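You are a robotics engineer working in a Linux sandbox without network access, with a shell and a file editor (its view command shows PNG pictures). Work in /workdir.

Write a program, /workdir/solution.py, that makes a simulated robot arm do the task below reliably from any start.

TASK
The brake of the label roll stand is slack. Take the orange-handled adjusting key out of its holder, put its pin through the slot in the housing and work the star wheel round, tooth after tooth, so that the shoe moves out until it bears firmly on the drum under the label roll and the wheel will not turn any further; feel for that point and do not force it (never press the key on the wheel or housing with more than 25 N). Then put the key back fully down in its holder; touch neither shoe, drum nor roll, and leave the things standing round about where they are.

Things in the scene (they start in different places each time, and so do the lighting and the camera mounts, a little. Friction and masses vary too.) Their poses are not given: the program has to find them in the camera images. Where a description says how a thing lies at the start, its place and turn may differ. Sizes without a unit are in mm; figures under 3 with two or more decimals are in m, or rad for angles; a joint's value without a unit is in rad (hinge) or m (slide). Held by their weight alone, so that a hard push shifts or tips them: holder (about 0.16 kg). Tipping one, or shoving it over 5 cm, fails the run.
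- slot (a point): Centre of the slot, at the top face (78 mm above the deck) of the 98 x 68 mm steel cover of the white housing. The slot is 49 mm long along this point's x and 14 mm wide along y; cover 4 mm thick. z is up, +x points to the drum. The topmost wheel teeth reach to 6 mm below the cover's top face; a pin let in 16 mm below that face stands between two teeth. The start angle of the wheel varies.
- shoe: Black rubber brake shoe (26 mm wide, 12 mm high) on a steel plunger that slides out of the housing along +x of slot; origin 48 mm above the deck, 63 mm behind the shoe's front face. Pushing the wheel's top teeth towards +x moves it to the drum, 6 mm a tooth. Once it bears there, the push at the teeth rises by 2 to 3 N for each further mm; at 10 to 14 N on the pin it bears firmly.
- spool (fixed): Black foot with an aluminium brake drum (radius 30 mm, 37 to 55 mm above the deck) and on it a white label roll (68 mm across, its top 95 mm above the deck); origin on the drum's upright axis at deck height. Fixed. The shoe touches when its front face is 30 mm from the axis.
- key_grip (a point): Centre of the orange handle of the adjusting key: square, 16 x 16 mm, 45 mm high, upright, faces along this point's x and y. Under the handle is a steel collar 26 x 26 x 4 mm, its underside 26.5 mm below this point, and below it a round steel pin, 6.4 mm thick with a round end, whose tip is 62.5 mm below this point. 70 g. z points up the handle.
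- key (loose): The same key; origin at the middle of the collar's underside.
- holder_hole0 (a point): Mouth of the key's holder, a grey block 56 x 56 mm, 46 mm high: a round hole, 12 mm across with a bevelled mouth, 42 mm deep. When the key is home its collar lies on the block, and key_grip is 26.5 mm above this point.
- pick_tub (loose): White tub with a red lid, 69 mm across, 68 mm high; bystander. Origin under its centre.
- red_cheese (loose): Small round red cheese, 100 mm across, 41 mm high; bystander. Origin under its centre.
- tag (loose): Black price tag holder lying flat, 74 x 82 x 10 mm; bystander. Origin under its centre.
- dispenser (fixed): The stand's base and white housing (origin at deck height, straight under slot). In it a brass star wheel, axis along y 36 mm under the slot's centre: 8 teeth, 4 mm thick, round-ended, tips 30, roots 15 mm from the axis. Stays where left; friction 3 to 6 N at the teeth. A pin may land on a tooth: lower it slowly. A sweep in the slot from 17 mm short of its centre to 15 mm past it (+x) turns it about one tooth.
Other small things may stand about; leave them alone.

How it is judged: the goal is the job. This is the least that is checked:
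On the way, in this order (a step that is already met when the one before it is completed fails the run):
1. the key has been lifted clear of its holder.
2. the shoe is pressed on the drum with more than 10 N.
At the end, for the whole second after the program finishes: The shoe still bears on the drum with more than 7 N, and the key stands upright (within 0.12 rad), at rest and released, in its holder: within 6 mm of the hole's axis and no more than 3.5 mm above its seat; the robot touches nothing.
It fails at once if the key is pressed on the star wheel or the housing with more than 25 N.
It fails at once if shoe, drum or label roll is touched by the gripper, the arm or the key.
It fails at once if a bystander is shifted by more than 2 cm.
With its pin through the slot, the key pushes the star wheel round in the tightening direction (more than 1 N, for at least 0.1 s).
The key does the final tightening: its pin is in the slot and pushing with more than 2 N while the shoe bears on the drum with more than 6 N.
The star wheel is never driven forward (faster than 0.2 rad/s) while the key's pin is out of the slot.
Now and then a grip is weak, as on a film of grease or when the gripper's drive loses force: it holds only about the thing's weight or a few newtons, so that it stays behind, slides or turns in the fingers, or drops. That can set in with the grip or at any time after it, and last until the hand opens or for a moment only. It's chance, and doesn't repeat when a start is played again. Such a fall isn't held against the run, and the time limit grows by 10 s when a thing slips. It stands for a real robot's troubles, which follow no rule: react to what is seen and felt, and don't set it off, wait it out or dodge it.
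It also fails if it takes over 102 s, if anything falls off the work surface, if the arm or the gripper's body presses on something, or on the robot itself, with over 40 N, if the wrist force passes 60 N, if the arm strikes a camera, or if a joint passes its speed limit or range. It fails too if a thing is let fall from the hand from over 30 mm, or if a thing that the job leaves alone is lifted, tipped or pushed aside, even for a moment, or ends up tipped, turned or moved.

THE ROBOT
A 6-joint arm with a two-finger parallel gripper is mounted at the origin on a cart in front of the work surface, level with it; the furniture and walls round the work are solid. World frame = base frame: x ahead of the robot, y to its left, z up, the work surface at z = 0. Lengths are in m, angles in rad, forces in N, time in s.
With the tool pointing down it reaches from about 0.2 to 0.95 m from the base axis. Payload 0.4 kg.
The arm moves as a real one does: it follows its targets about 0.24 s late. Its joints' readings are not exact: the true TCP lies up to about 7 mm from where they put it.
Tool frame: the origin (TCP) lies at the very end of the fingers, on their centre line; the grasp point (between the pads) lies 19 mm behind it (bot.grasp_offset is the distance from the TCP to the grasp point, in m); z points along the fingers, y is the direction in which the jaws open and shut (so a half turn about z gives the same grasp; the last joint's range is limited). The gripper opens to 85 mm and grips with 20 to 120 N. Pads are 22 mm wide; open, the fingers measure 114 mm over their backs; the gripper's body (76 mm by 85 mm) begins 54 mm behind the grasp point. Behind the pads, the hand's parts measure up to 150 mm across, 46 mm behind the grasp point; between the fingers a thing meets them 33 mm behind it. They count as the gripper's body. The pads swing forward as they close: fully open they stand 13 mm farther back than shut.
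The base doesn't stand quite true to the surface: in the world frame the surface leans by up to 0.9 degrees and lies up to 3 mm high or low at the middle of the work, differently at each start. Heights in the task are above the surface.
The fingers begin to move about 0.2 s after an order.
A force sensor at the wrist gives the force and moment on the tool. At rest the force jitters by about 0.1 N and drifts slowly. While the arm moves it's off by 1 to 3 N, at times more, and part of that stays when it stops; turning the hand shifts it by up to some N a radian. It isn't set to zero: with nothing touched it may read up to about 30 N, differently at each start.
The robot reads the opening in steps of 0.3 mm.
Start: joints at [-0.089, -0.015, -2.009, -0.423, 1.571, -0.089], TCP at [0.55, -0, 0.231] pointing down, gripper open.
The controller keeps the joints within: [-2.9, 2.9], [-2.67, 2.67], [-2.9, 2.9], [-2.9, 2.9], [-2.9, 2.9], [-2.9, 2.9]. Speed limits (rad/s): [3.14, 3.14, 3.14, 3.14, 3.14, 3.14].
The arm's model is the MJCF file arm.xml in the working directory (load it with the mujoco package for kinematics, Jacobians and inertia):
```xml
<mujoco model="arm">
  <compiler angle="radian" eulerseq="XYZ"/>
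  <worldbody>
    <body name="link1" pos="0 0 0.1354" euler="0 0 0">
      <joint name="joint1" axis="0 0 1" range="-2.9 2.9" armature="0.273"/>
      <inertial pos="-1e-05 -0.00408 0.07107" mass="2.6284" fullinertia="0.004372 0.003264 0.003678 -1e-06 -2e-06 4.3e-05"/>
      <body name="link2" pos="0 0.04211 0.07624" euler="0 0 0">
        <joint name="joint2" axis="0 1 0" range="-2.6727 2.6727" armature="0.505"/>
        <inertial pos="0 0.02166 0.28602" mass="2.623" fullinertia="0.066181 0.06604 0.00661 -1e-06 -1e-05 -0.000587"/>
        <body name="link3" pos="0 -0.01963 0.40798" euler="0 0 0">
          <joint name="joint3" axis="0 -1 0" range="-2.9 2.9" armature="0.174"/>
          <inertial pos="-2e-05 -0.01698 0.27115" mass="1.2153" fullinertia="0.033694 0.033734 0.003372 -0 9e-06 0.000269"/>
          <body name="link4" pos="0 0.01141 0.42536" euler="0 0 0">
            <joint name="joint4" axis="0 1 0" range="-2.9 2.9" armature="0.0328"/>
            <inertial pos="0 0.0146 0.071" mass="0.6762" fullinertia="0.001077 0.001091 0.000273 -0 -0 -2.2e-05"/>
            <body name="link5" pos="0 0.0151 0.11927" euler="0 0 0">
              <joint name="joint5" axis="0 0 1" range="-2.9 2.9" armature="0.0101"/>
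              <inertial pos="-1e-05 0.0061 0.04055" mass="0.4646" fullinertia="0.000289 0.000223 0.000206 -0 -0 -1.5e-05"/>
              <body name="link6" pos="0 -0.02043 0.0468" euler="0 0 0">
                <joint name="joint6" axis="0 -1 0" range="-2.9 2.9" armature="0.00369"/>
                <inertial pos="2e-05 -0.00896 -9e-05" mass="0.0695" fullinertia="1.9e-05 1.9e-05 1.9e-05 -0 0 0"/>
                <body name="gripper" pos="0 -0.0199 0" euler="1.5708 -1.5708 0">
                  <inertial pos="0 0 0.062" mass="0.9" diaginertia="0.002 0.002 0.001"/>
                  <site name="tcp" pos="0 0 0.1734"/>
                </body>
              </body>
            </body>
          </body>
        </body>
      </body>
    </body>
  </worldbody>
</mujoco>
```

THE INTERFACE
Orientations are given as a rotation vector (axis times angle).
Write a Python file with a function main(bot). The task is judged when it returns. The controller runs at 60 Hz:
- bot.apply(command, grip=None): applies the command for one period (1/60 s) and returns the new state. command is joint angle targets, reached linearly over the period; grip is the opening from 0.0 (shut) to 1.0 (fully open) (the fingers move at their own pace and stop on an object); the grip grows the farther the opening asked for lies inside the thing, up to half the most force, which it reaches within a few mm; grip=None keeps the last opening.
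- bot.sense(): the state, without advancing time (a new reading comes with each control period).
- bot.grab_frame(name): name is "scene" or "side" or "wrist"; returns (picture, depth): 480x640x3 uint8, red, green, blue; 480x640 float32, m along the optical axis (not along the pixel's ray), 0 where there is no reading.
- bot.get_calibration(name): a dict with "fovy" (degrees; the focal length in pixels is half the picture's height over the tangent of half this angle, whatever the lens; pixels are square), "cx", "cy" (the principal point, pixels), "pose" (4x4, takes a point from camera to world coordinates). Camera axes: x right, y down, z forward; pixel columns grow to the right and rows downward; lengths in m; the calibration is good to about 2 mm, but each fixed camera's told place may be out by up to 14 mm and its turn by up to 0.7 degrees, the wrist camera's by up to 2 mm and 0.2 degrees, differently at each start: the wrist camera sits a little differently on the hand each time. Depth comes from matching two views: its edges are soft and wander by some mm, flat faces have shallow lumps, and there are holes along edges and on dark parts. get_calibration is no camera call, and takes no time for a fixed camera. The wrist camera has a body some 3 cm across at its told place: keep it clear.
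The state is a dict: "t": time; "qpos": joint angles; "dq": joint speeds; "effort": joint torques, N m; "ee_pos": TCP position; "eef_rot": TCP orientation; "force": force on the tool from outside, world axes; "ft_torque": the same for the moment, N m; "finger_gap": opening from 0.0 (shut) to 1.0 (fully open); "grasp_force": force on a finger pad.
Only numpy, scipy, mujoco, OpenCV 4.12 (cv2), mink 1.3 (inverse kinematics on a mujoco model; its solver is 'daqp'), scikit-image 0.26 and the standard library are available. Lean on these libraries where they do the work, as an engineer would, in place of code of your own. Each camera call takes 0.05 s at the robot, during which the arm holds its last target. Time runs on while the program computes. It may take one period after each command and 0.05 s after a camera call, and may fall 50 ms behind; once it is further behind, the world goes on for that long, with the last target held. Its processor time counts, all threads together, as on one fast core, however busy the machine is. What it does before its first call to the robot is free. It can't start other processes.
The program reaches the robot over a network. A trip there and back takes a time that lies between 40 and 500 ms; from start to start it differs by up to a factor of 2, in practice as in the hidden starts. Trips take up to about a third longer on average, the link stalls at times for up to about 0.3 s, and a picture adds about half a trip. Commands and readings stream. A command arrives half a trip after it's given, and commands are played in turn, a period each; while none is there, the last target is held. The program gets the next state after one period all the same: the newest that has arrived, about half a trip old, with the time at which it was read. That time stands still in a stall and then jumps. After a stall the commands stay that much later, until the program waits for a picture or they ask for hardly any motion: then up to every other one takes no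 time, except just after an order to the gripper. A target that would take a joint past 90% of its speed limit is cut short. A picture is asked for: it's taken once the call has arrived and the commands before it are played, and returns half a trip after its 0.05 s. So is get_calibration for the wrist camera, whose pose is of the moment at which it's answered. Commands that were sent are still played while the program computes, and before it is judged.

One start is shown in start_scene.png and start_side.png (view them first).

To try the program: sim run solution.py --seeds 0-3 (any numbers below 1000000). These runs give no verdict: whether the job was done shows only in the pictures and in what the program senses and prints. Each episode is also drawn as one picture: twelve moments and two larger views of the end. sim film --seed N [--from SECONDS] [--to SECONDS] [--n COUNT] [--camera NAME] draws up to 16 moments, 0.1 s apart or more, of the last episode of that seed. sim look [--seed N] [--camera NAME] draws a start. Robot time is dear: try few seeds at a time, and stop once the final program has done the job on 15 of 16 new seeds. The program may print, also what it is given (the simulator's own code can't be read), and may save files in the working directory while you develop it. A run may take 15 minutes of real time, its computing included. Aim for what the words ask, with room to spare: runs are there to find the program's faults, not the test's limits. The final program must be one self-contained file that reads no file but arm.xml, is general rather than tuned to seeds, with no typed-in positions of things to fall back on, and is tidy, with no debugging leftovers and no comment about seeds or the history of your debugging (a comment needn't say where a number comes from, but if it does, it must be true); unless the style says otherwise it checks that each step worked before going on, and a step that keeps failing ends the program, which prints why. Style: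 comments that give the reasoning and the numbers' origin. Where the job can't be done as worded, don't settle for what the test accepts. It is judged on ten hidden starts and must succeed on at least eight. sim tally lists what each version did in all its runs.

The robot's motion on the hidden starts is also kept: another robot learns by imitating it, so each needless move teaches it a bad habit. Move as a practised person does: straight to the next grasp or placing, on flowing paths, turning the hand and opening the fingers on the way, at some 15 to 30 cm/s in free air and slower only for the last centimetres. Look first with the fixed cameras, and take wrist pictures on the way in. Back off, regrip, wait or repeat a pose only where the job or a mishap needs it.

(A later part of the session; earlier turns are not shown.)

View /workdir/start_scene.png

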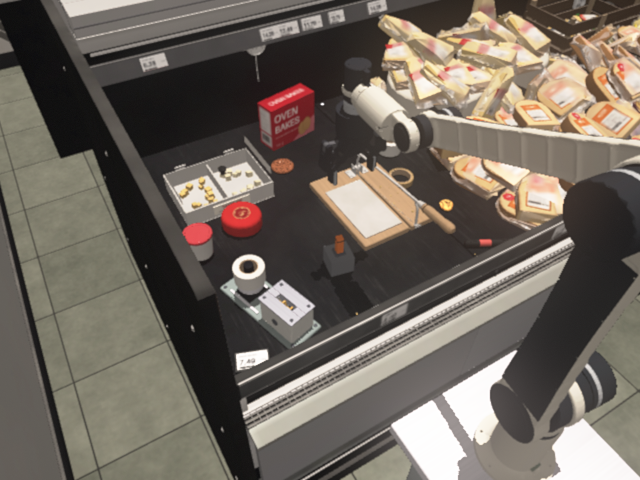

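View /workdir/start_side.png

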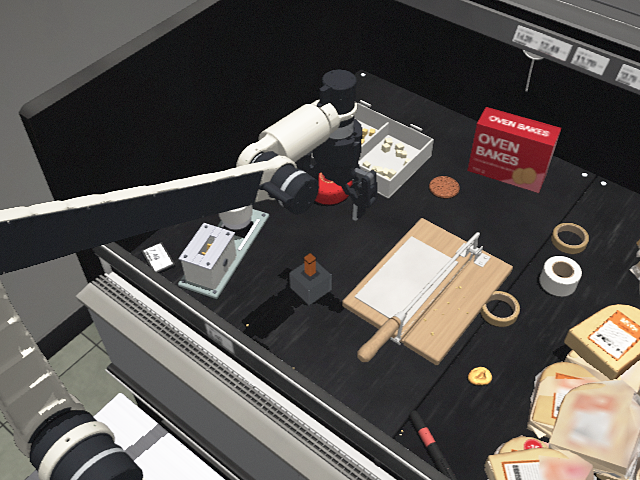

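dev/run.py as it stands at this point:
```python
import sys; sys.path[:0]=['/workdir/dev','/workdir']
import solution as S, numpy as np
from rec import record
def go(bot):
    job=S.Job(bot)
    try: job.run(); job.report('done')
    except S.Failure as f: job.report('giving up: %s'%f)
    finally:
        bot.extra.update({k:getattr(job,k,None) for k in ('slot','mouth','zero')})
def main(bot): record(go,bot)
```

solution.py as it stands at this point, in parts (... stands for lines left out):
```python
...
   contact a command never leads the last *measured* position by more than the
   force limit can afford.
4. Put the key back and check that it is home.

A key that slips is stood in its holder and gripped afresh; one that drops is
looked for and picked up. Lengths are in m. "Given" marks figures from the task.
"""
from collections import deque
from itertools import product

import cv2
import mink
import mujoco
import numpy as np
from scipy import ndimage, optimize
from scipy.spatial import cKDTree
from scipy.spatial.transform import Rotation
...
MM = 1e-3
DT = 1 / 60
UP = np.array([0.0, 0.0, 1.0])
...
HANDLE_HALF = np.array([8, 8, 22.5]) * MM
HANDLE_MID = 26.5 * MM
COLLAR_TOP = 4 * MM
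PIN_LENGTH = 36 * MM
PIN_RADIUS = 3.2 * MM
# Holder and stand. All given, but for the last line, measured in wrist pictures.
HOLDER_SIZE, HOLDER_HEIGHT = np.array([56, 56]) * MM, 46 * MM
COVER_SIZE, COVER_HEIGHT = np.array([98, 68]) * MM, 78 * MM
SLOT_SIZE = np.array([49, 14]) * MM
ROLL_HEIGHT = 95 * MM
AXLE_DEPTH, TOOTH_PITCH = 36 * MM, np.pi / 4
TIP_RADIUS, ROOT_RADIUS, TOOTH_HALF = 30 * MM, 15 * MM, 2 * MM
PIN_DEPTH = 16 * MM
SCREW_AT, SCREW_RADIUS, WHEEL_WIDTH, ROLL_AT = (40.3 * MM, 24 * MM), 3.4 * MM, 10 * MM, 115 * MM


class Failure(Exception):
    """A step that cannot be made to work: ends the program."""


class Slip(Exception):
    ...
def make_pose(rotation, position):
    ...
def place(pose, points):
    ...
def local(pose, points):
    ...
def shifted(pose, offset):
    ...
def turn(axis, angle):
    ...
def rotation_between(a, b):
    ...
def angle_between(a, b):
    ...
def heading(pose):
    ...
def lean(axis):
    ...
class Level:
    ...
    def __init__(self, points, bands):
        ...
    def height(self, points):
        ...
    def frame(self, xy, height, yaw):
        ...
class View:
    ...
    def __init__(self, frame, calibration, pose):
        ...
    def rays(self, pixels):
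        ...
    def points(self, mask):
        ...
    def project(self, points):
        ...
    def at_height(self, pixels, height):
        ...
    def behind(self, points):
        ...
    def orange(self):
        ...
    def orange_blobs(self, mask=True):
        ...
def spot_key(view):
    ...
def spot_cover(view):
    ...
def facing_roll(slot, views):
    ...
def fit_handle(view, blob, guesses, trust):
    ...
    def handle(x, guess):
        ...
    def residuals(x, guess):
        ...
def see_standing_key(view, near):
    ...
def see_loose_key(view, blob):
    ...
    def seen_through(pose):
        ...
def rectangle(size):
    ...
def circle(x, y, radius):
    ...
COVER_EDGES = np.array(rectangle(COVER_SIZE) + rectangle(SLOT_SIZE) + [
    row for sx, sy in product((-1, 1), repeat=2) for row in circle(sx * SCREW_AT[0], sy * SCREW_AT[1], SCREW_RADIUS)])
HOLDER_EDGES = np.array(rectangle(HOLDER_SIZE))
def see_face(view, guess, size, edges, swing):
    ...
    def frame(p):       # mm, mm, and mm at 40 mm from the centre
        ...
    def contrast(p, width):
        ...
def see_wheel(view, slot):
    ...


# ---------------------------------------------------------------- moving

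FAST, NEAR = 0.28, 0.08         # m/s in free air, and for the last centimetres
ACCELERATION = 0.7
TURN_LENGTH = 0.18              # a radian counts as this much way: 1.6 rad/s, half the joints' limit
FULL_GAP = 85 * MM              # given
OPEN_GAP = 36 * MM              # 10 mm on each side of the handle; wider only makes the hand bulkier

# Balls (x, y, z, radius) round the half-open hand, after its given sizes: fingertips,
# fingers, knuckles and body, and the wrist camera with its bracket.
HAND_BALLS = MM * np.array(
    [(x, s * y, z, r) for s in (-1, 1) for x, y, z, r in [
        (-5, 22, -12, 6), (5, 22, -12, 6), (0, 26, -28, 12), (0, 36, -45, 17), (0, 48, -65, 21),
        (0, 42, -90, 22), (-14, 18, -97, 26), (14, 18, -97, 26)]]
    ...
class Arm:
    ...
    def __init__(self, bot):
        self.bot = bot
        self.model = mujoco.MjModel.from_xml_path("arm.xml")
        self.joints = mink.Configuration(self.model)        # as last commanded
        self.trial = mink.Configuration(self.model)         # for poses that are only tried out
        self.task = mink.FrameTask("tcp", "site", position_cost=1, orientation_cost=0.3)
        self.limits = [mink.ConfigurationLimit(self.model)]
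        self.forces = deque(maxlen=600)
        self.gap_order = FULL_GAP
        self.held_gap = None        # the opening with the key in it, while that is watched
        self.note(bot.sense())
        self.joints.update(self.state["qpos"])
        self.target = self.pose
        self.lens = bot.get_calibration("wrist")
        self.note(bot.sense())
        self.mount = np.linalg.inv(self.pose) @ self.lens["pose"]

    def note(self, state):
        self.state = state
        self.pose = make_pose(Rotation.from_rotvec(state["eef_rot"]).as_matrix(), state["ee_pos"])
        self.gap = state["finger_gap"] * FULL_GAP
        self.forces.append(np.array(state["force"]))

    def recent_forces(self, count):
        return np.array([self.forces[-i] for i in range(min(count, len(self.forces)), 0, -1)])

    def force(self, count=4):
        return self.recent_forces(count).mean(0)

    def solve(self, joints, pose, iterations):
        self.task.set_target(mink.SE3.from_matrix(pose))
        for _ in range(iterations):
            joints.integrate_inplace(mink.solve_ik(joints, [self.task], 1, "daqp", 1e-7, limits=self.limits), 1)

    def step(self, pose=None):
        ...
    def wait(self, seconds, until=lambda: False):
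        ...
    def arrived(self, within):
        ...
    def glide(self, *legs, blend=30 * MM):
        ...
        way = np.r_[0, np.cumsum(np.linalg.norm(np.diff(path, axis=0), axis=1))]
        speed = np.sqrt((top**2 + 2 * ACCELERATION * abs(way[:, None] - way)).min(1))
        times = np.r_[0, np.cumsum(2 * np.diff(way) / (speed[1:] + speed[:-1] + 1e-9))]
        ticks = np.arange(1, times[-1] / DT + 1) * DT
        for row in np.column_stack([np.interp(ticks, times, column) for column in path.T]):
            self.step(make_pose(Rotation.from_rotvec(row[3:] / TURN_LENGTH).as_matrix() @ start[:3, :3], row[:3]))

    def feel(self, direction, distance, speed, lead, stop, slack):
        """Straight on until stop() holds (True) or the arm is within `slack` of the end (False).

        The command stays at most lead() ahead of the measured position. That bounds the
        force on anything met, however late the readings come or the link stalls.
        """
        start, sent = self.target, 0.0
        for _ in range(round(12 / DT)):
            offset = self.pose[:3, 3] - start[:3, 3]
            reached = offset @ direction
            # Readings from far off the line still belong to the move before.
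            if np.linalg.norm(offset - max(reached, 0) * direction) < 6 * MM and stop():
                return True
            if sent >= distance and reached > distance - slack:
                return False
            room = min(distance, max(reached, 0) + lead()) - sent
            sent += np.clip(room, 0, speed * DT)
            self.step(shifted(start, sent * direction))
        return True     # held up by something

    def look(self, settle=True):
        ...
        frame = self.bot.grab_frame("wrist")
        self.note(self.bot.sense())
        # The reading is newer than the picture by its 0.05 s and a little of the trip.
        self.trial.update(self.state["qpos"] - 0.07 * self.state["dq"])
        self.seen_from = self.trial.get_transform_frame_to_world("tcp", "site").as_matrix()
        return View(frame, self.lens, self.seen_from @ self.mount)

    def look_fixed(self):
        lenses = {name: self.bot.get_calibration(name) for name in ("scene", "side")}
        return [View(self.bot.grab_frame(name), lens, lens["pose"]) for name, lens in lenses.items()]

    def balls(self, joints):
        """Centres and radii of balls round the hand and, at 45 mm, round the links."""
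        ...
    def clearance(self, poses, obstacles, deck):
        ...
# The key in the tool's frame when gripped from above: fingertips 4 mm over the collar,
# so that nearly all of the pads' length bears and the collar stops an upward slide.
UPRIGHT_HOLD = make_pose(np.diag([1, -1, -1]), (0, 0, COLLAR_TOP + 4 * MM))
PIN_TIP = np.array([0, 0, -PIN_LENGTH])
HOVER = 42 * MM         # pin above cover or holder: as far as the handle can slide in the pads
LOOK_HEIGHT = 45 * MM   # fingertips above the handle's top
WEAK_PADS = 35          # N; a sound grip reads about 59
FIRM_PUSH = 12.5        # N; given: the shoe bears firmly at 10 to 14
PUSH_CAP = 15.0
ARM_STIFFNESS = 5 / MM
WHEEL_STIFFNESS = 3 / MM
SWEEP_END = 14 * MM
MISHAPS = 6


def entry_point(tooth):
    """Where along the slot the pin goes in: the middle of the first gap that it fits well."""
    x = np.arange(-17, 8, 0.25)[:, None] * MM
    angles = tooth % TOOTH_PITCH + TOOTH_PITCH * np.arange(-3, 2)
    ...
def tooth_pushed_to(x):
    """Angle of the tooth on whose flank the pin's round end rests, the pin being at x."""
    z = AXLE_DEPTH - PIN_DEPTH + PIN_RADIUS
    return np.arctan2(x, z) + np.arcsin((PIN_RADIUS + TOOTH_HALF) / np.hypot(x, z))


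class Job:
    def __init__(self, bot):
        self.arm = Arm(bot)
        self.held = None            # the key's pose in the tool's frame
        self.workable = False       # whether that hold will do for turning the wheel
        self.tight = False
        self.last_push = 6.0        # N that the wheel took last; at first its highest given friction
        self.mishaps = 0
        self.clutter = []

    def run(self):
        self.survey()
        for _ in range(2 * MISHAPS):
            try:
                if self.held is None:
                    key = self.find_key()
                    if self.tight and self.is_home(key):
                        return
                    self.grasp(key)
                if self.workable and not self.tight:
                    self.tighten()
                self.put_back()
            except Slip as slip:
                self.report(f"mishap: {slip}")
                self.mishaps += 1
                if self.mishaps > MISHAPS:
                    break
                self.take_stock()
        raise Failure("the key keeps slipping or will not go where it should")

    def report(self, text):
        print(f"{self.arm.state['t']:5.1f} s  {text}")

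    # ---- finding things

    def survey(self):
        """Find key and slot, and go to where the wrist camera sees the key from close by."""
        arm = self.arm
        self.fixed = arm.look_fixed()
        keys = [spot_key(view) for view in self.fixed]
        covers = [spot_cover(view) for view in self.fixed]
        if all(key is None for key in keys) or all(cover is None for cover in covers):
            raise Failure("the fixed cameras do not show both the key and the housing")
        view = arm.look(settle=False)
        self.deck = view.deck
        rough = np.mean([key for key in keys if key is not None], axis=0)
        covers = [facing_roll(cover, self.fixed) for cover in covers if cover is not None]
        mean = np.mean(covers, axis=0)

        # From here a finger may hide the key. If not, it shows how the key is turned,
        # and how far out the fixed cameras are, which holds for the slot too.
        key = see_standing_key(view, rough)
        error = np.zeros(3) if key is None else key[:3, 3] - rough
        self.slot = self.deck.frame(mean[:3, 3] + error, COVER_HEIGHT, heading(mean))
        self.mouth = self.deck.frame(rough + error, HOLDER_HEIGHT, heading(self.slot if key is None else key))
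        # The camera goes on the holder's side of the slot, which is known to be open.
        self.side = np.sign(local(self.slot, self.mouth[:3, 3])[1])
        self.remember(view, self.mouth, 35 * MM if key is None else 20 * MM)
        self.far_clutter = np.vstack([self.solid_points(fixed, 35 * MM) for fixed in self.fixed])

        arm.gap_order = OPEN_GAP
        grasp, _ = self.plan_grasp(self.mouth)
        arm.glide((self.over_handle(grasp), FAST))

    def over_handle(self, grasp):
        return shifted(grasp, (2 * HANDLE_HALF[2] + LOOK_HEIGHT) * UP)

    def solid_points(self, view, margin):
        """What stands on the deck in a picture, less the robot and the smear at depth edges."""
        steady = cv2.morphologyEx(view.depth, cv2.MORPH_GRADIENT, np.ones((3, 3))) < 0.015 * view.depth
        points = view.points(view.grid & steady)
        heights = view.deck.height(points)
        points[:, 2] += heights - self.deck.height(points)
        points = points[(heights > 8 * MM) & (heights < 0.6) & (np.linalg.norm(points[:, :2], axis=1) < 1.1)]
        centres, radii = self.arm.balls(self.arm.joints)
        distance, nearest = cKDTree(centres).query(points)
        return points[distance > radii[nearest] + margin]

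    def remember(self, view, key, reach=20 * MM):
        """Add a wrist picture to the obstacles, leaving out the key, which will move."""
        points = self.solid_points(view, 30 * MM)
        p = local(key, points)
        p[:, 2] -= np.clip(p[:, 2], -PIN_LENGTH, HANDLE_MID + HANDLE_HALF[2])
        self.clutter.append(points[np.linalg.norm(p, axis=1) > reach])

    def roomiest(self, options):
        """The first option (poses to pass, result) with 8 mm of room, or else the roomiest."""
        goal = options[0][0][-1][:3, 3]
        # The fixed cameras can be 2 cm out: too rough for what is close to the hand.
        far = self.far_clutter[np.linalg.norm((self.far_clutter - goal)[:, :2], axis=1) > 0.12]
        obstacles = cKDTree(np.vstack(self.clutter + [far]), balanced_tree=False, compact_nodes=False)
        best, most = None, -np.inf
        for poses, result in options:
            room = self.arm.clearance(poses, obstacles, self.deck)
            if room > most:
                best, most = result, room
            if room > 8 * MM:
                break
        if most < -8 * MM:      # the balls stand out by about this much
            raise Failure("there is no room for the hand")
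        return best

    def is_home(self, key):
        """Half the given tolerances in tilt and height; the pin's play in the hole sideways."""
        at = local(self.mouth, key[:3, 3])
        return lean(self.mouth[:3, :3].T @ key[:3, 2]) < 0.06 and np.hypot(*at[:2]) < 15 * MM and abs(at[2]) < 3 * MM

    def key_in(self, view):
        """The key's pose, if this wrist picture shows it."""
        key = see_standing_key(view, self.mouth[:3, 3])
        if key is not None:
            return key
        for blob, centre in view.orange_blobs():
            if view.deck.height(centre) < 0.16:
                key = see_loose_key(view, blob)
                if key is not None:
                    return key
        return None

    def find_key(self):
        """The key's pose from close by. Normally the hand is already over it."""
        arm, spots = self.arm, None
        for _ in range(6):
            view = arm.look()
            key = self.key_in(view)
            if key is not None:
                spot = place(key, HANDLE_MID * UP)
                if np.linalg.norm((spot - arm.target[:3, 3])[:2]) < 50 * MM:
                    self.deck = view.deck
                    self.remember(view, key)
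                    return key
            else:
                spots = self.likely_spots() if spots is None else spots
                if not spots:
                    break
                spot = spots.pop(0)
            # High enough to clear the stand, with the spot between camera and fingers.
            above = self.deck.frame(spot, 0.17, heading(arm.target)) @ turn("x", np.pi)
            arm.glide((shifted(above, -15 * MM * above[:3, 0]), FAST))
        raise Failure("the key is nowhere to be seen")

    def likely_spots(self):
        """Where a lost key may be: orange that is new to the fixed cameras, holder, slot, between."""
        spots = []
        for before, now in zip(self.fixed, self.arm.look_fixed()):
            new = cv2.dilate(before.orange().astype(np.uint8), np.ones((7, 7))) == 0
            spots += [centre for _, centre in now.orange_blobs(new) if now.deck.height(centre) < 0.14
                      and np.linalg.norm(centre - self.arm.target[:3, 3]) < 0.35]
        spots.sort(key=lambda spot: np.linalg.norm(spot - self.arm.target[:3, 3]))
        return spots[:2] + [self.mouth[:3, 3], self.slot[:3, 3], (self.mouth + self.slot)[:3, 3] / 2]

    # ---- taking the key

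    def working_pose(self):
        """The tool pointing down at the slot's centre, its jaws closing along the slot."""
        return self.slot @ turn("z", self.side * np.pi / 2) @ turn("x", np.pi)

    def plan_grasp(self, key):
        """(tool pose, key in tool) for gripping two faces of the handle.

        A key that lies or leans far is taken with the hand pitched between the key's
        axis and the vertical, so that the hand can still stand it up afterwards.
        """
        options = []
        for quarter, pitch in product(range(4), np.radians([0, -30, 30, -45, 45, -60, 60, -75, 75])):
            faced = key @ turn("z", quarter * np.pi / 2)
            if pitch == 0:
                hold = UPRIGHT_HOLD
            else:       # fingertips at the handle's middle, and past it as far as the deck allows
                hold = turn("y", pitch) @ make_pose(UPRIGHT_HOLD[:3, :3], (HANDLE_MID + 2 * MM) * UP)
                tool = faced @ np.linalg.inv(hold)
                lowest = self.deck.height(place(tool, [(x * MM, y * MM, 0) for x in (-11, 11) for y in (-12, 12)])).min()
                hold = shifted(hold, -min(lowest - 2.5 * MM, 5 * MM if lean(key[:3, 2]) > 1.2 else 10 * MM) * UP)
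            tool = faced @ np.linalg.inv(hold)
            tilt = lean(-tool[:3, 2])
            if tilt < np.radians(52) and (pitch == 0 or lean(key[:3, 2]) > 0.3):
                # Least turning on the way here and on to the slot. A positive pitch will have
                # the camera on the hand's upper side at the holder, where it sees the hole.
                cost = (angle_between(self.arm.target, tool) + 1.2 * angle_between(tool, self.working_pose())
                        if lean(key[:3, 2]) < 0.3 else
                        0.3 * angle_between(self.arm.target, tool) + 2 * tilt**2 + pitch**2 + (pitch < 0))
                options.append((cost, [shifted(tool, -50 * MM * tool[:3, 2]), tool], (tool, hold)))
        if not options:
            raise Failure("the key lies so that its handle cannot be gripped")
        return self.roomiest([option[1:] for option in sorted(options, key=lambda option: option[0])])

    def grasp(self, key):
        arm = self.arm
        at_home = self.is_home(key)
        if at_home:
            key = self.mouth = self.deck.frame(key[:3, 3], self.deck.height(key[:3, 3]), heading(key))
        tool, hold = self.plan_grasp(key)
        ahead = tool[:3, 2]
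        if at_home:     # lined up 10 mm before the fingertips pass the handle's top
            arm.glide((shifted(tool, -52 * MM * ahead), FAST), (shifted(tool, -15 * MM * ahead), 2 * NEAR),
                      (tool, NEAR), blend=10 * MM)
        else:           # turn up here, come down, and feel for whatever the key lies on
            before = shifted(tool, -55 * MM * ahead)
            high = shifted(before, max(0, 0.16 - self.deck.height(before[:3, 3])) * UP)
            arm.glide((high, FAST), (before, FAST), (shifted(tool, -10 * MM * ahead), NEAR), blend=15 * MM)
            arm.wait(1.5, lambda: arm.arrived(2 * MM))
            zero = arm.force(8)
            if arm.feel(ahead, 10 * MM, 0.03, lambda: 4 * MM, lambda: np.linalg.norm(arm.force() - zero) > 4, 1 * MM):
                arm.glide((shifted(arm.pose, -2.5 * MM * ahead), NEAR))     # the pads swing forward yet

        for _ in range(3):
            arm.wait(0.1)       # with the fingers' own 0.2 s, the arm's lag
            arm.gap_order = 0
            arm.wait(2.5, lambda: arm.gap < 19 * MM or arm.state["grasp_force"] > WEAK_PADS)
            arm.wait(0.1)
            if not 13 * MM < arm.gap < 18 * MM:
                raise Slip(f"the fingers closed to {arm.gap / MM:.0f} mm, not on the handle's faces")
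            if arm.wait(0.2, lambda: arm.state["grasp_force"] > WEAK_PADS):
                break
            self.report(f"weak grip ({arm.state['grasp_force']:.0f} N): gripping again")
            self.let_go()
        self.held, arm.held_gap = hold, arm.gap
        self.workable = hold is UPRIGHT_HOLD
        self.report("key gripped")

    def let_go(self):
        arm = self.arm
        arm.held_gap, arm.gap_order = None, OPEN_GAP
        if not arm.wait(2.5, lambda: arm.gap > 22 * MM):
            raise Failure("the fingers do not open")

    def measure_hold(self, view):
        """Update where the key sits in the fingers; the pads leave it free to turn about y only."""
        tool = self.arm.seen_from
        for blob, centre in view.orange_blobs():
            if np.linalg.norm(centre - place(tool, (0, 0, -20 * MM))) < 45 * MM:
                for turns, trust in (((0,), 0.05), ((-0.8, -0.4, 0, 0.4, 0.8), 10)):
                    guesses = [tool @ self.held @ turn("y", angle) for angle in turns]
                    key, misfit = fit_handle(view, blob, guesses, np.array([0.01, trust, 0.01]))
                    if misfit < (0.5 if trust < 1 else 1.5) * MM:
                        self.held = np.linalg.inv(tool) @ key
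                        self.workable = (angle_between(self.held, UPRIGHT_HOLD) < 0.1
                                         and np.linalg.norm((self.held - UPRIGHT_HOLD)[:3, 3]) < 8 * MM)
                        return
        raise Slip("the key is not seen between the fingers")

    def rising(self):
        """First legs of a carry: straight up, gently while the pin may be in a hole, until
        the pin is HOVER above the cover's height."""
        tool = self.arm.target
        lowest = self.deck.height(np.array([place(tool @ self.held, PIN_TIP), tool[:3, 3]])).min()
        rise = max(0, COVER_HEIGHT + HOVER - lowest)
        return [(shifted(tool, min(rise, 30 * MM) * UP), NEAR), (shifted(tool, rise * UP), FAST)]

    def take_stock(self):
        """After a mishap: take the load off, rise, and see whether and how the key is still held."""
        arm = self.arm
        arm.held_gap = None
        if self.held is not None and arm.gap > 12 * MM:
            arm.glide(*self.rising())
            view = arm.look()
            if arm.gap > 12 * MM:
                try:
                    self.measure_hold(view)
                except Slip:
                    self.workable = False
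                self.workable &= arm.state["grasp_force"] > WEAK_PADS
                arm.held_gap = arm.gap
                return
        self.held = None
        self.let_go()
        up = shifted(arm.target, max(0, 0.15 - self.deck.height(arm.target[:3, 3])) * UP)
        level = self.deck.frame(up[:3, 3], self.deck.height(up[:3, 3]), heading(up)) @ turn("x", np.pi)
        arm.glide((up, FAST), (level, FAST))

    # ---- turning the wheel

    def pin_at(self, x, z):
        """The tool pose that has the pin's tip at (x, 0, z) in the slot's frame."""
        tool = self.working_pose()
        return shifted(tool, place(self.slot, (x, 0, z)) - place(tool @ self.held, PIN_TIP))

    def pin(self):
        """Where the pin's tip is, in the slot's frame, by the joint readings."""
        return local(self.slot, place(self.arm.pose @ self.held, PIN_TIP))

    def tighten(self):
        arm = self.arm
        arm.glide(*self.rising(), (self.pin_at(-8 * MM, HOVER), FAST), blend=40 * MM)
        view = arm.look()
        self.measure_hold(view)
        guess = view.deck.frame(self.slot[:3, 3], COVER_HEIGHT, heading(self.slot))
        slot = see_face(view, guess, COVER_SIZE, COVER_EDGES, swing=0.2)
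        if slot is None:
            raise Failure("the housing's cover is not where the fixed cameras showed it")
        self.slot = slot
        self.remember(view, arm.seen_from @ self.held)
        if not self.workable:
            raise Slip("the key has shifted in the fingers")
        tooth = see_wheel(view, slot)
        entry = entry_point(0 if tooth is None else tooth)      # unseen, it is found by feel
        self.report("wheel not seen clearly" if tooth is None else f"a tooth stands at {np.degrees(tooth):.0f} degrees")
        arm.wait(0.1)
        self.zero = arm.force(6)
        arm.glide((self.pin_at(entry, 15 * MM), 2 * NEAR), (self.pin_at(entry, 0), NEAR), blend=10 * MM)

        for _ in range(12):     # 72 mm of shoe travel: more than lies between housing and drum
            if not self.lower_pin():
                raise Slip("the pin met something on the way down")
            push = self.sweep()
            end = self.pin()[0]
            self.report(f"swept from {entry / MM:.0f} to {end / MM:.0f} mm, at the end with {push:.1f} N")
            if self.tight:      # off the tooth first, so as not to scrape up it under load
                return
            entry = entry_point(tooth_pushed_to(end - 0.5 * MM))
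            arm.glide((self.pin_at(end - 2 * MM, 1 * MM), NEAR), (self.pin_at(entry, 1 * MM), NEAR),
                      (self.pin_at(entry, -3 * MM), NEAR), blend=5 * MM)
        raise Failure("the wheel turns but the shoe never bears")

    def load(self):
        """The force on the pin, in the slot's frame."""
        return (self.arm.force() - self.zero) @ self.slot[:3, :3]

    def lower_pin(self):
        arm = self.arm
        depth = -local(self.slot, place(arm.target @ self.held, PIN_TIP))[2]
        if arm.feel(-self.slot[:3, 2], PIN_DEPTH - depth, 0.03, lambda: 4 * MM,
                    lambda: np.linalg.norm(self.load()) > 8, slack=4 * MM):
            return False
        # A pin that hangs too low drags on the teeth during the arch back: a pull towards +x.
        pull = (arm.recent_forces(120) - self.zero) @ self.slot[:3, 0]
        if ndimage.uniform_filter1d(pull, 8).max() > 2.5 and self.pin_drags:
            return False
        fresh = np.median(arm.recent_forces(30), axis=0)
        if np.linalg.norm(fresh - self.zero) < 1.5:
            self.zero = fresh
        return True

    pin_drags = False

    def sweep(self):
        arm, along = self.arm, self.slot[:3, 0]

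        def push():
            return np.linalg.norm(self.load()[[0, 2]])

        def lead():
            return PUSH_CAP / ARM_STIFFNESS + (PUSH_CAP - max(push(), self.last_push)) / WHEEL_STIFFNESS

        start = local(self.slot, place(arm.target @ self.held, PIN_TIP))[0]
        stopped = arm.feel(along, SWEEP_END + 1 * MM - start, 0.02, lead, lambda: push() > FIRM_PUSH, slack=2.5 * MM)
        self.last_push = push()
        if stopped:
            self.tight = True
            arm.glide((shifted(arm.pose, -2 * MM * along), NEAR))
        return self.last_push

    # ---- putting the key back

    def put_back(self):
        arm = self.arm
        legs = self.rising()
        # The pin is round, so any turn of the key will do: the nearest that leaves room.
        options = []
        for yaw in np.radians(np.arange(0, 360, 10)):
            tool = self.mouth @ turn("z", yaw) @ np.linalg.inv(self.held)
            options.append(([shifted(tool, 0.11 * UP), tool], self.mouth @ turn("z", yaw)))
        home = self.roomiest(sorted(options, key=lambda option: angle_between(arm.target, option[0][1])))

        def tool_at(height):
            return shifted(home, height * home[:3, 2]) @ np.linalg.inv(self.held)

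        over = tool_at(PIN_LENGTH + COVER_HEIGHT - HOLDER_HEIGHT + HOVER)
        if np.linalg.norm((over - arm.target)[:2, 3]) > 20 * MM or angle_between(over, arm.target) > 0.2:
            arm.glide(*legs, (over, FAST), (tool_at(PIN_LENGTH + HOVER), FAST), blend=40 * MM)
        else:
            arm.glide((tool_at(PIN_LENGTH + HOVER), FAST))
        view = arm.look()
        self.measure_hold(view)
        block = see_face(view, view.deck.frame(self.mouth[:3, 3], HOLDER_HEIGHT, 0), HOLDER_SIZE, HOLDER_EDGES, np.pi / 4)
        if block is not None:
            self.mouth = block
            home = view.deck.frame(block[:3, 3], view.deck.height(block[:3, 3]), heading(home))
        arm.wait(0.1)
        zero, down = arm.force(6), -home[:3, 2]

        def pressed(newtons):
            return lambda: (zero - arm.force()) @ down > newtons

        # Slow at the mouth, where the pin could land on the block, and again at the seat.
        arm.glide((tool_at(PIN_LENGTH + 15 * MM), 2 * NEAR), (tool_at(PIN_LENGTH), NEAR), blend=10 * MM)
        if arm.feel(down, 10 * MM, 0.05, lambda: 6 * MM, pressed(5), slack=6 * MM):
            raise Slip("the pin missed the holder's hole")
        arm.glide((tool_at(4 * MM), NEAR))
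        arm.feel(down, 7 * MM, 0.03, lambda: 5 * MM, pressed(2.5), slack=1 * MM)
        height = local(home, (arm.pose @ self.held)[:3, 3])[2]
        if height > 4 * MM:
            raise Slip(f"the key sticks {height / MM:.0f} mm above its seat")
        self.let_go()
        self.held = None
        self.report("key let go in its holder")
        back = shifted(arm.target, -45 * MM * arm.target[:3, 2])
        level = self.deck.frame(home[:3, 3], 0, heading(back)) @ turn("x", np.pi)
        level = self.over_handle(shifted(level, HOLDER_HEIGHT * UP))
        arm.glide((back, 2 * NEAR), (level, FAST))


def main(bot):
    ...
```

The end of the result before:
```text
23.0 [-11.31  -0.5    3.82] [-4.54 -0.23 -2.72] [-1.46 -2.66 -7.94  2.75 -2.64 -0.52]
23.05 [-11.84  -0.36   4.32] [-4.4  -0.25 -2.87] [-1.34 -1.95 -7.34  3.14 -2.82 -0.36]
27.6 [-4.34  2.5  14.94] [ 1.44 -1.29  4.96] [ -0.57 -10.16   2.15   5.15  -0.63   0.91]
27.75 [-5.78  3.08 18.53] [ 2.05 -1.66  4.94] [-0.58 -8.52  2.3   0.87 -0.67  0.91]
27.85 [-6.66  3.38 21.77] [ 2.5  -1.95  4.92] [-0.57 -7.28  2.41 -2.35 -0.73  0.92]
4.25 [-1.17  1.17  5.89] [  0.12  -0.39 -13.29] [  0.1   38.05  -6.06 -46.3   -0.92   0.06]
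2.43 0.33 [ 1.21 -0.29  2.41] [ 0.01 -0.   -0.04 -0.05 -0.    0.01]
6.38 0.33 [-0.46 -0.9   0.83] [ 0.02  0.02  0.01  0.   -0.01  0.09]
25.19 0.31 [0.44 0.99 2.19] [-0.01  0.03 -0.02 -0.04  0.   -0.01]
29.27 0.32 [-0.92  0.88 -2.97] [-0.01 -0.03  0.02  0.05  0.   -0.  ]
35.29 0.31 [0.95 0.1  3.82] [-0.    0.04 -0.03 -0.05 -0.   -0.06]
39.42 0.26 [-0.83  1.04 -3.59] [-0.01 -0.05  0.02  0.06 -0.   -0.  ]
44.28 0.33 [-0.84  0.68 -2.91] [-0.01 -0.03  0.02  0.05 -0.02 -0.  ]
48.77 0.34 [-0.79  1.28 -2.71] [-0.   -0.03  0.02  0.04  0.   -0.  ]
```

```bash
cd /workdir; rm dev/part1.py dev/part2.py; cat > dev/ed.py <<'E'
def edit(pairs,fn='/workdir/solution.py'):
    s=open(fn).read()
    for p in pairs:
        if len(p)==2:
            assert s.count(p[0])==1,(s.count(p[0]),p[0]); s=s.replace(*p)
        else:
            a,b,new=p; assert s.count(a)==1,(s.count(a),a); i=s.index(a); j=s.index(b,i); s=s[:i]+new+s[j:]
    open(fn,'w').write(s)
E
python - <<'E'
import sys; sys.path.insert(0,'dev')
from ed import edit
edit([
("from collections import deque\n",""),
("PIN_DEPTH = 16 * MM\n",""),
("        self.forces = deque(maxlen=600)\n","        self.forces = []\n"),
('''        self.lens = bot.get_calibration("wrist")''','''    def note(self''','''        self.seen_from = self.pose      # the tool's pose at the last wrist picture
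        self.lens = self.mount = self.delay = None

    def calibrate(self):
        """Ask once, at rest, how the wrist camera sits on the hand, and time the link by it."""
        asked = self.bot.sense()["t"]
        self.lens = self.bot.get_calibration("wrist")
        self.note(self.bot.sense())
        self.mount = np.linalg.inv(self.pose) @ self.lens["pose"]
        self.delay = self.state["t"] - asked + LAG      # from a command to its reading

'''),
("FULL_GAP = 85","LAG = 0.24                      # s by which the arm follows its targets; given\nFULL_GAP = 85"),
("    def recent_forces","    def solve",'''    def force(self, count=4):
        return np.mean(self.forces[-count:], axis=0)

'''),
("    def feel(self","    def look_fixed",'''    def feel(self, direction, distance, lead, stop, slack=np.inf):
        """Straight on until stop() holds (True), or else until the end is commanded and
        the arm is within `slack` of it (False).

        The command stays at most lead() ahead of the measured position. That bounds the
        force on anything met, however late the readings come or the link stalls. The speed
        is the one that this lead can sustain, so that the motion is even.
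        """
        crawl = 1 * MM      # per second: lets the force build up even if the lead is too short
        start, sent = self.target, 0.0
        for _ in range(round((distance / crawl + 2) / DT)):
            offset = self.pose[:3, 3] - start[:3, 3]
            reached = offset @ direction
            # Readings from far off the line still belong to the move before.
            if np.linalg.norm(offset - max(reached, 0) * direction) < 6 * MM and stop():
                return True
            if sent >= distance and reached > distance - slack:
                break
            room = max(reached, 0) + lead() - sent
            sent = min(distance, sent + np.clip(room, crawl * DT, 0.9 * lead() / self.delay * DT))
            self.step(shifted(start, sent * direction))
        return False

    def look(self, settle=True):
        """A wrist picture from the pose last commanded."""
        self.wait(0.4 * settle)     # the arm is then within about 1 mm of its target
        frame = self.bot.grab_frame("wrist")
        self.note(self.bot.sense())
        # The reading is newer than the picture by its 0.05 s and part of the trip.
        self.trial.update(self.state["qpos"] - 0.12 * self.state["dq"])
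        self.seen_from = self.trial.get_transform_frame_to_world("tcp", "site").as_matrix()
        return View(frame, self.lens, self.seen_from @ self.mount)

'''),
("FIRM_PUSH = 12.5","MISHAPS = 6",'''PIN_DEPTH = 15 * MM     # given: 16; less 1, because the wrist sags up to 3 mm under the push
SWEEP_END = 15 * MM     # given
FIRM_PUSH = 13          # N; given: the shoe bears firmly at 10 to 14
PUSH_CAP = 14           # N at which the push would level off if it were never stopped
ARM_STIFFNESS = 3.2 / MM        # N/m along the slot, measured
WHEEL_STIFFNESS = 3 / MM        # the most given, once the shoe bears
PROBE_LEAD = 4 * MM     # downwards the arm gives 4.4 N a mm (measured): 18 N at worst, of 25 allowed
'''),
("        view = arm.look(settle=False)\n","        arm.calibrate()\n        view = arm.look(settle=False)\n"),
('''        """Half the given tolerances''','''    def key_in''','''        """Upright, at the holder and down on it, more strictly than the given 0.12 rad and 3.5 mm."""
        return (lean(self.mouth[:3, :3].T @ key[:3, 2]) < 0.06
                and np.linalg.norm((key - self.mouth)[:2, 3]) < self.mouth_known_to
                and abs(self.deck.height(key[:3, 3]) - HOLDER_HEIGHT) < 2.5 * MM)

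'''),
("        # The camera goes on","        self.mouth_known_to = 35 * MM\n        # The camera goes on"),
("            self.mouth = block\n","            self.mouth, self.mouth_known_to = block, 8 * MM\n"),
("arm.feel(ahead, 10 * MM, 0.03, lambda: 4 * MM,","arm.feel(ahead, 10 * MM, lambda: PROBE_LEAD,"),
("            arm.wait(0.1)       # with the fingers' own 0.2 s, the arm's lag\n","            arm.wait(0.25)      # with the fingers' own delay, enough for the arm to arrive\n"),
("        tooth = see_wheel(view, slot)","    # ---- putting the key back",'''        tooth = see_wheel(view, slot)
        if tooth is None:       # then the gap is found by feel, in a new place at each try
            self.report("the wheel is not seen clearly")
            tooth = self.mishaps * TOOTH_PITCH / 3
        entry = entry_point(tooth)
        arm.wait(0.1)
        self.zero, since = arm.force(6), len(arm.forces)
        arm.glide((self.pin_at(entry, 15 * MM), 2 * NEAR), (self.pin_at(entry, 0), NEAR), blend=10 * MM)

        for _ in range(12):     # 72 mm of shoe travel: more than lies between housing and drum
            self.lower_pin(since)
            since = len(arm.forces)
            if self.sweep():
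                self.tight = True
                self.report(f"the shoe bears firmly, with {self.push():.1f} N on the pin")
                return self.ease_off()
            pushes = np.linalg.norm(self.loads(since)[:, [0, 2]], axis=1)
            if pushes.max() < 1.5:      # half the least friction given
                raise Slip("the pin swept the slot without meeting a tooth")
            self.last_push = pushes[-30:].max()
            self.report(f"one tooth on, at {self.last_push:.1f} N")
            since = len(arm.forces)
            # The arm gives under the push and cuts the corner into the arch by about 1 mm.
            entry = entry_point(tooth_pushed_to(SWEEP_END - self.last_push / ARM_STIFFNESS - 1 * MM))
            # Down to here no tooth can reach, however the wheel stands.
            clear = AXLE_DEPTH - np.sqrt(TIP_RADIUS**2 - entry**2) - 2 * MM
            arm.glide((self.pin_at(SWEEP_END, 0), NEAR), (self.pin_at(entry, 0), NEAR),
                      (self.pin_at(entry, -clear), NEAR / 2), blend=5 * MM)
        raise Failure("the wheel turns but the shoe never bears")

    def loads(self, since):
        """The smoothed forces on the pin from that reading on, in the slot's frame."""
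        return ndimage.uniform_filter1d((self.arm.forces[since:] - self.zero) @ self.slot[:3, :3], 8, axis=0)

    def push(self):
        """The force on the pin in the wheel's plane: a tooth past the top pushes up as well as back."""
        return np.linalg.norm(((self.arm.force() - self.zero) @ self.slot[:3, :3])[[0, 2]])

    def lower_pin(self, since):
        """From above the teeth into a gap, feeling for a landing on a tooth or on the cover."""
        arm, down = self.arm, -self.slot[:3, 2]
        start = len(arm.forces)
        if arm.feel(down, PIN_DEPTH + self.pin()[2], lambda: PROBE_LEAD, lambda: (self.zero - arm.force()) @ down > 6):
            raise Slip("the pin landed on something")
        loads = self.loads(since)
        if loads[:, 0].max() > 2.5:     # only a tooth behind the pin pushes it towards the drum
            raise Slip("the pin dragged on the teeth")
        if len(arm.forces) > start + 20:        # touching nothing: follow the sensor's drift
            self.zero = self.zero + np.clip(np.median(arm.forces[-20:], axis=0) - self.zero, -0.7, 0.7)

    def sweep(self):
        """Push the tooth on. True if the wheel stands against a firm push."""
        def lead():
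            # Were the shoe to bear from this very reading on, the push would level off at the cap.
            spare = PUSH_CAP - max(self.push(), self.last_push)
            return PUSH_CAP / ARM_STIFFNESS + max(spare, 0) / WHEEL_STIFFNESS

        arm = self.arm
        if not arm.feel(self.slot[:3, 0], SWEEP_END - self.pin()[0], lead, lambda: self.push() > FIRM_PUSH):
            return False
        # A tooth pushes back at least as much as up, and not sideways.
        x, y, z = (arm.force() - self.zero) @ self.slot[:3, :3]
        if -x < 0.7 * max(abs(y), abs(z)):
            raise Slip("the pin is jammed on something other than a tooth")
        return True

    def ease_off(self):
        """Back by the arm's give and 2 mm more, so that the pin leaves without scraping the tooth."""
        back = min(FIRM_PUSH / ARM_STIFFNESS + 2 * MM, self.pin()[0] + 17 * MM)
        self.arm.glide((shifted(self.arm.target, -back * self.slot[:3, 0]), NEAR))

'''),
('''        """Where the pin's tip is, in the slot's frame, by the joint readings."""
        return local(self.slot, place(self.arm.pose @ self.held, PIN_TIP))''','''        """Where the pin's tip has been sent, in the slot's frame."""
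        return local(self.slot, place(self.arm.target @ self.held, PIN_TIP))'''),
("        if arm.feel(down, 10 * MM","        height = local(home",'''        if arm.feel(down, 10 * MM, lambda: 6 * MM, pressed(5)):
            raise Slip("the pin missed the holder's hole")
        arm.glide((tool_at(2 * MM), NEAR))
        arm.feel(down, 3 * MM, lambda: 3 * MM, pressed(2), slack=1.5 * MM)
'''),
])
E
cat >> dev/run.py <<'E'
_rec=record
def main(bot):
    def wrapped(r):
        go(r)
        g=np.array([l[2]['grasp_force'] for l in r.log]); t=np.array([l[2]['t'] for l in r.log]); o=np.array([l[1] for l in r.log]); gap=np.array([l[2]['finger_gap'] for l in r.log])*85
        w=(np.convolve(o==0,np.ones(70))[:len(o)]==70)&(o==0)&(g<50)
        if w.any(): print('LOW PAD FORCE %.1f-%.1f s, median %.1f N, gap %.1f-%.1f'%(t[w][0],t[w][-1],np.median(g[w]),gap[w].min(),gap[w].max()))
    _rec(wrapped,bot)
E
sim run dev/run.py --seeds 1,4,5
```

```text
seed 1: ran (37.67 s, 0.25 s of it while the program computed)
  peaks (forces smoothed over 0.04 s; joint_speed as a share of its limit): {'wrist_N': 13.16, 'joint_speed': 0.47}
  printed:
      6.1 s  key gripped
     13.8 s  one tooth on, at 4.2 N
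     18.7 s  one tooth on, at 4.2 N
     23.6 s  one tooth on, at 3.8 N
     27.8 s  the shoe bears firmly, with 13.0 N on the pin
     34.5 s  key let go in its holder
     36.1 s  done
    tag 4880
seed 4: ran (27.8 s, 0.53 s of it while the program computed)
  peaks (forces smoothed over 0.04 s; joint_speed as a share of its limit): {'wrist_N': 15.67, 'joint_speed': 0.44}
  printed:
      5.2 s  key gripped
     12.1 s  one tooth on, at 4.3 N
     15.9 s  one tooth on, at 4.6 N
     19.2 s  the shoe bears firmly, with 13.3 N on the pin
     24.7 s  key let go in its holder
     26.2 s  done
    tag 6960
seed 5: ran (34.28 s, 0.36 s of it while the program computed)
  peaks (forces smoothed over 0.04 s; joint_speed as a share of its limit): {'wrist_N': 18.74, 'joint_speed': 0.49}
  printed:
      6.6 s  key gripped
     14.9 s  one tooth on, at 4.4 N
     19.6 s  one tooth on, at 4.3 N
     24.6 s  the shoe bears firmly, with 13.3 N on the pin
     31.1 s  key let go in its holder
     32.7 s  done
    tag 4811
seed 1 drawn, picture: /workdir/pics/film_10_1.png
seed 4 drawn, picture: /workdir/pics/film_10_4.png
seed 5 drawn, picture: /workdir/pics/film_10_5.png
3 run
```

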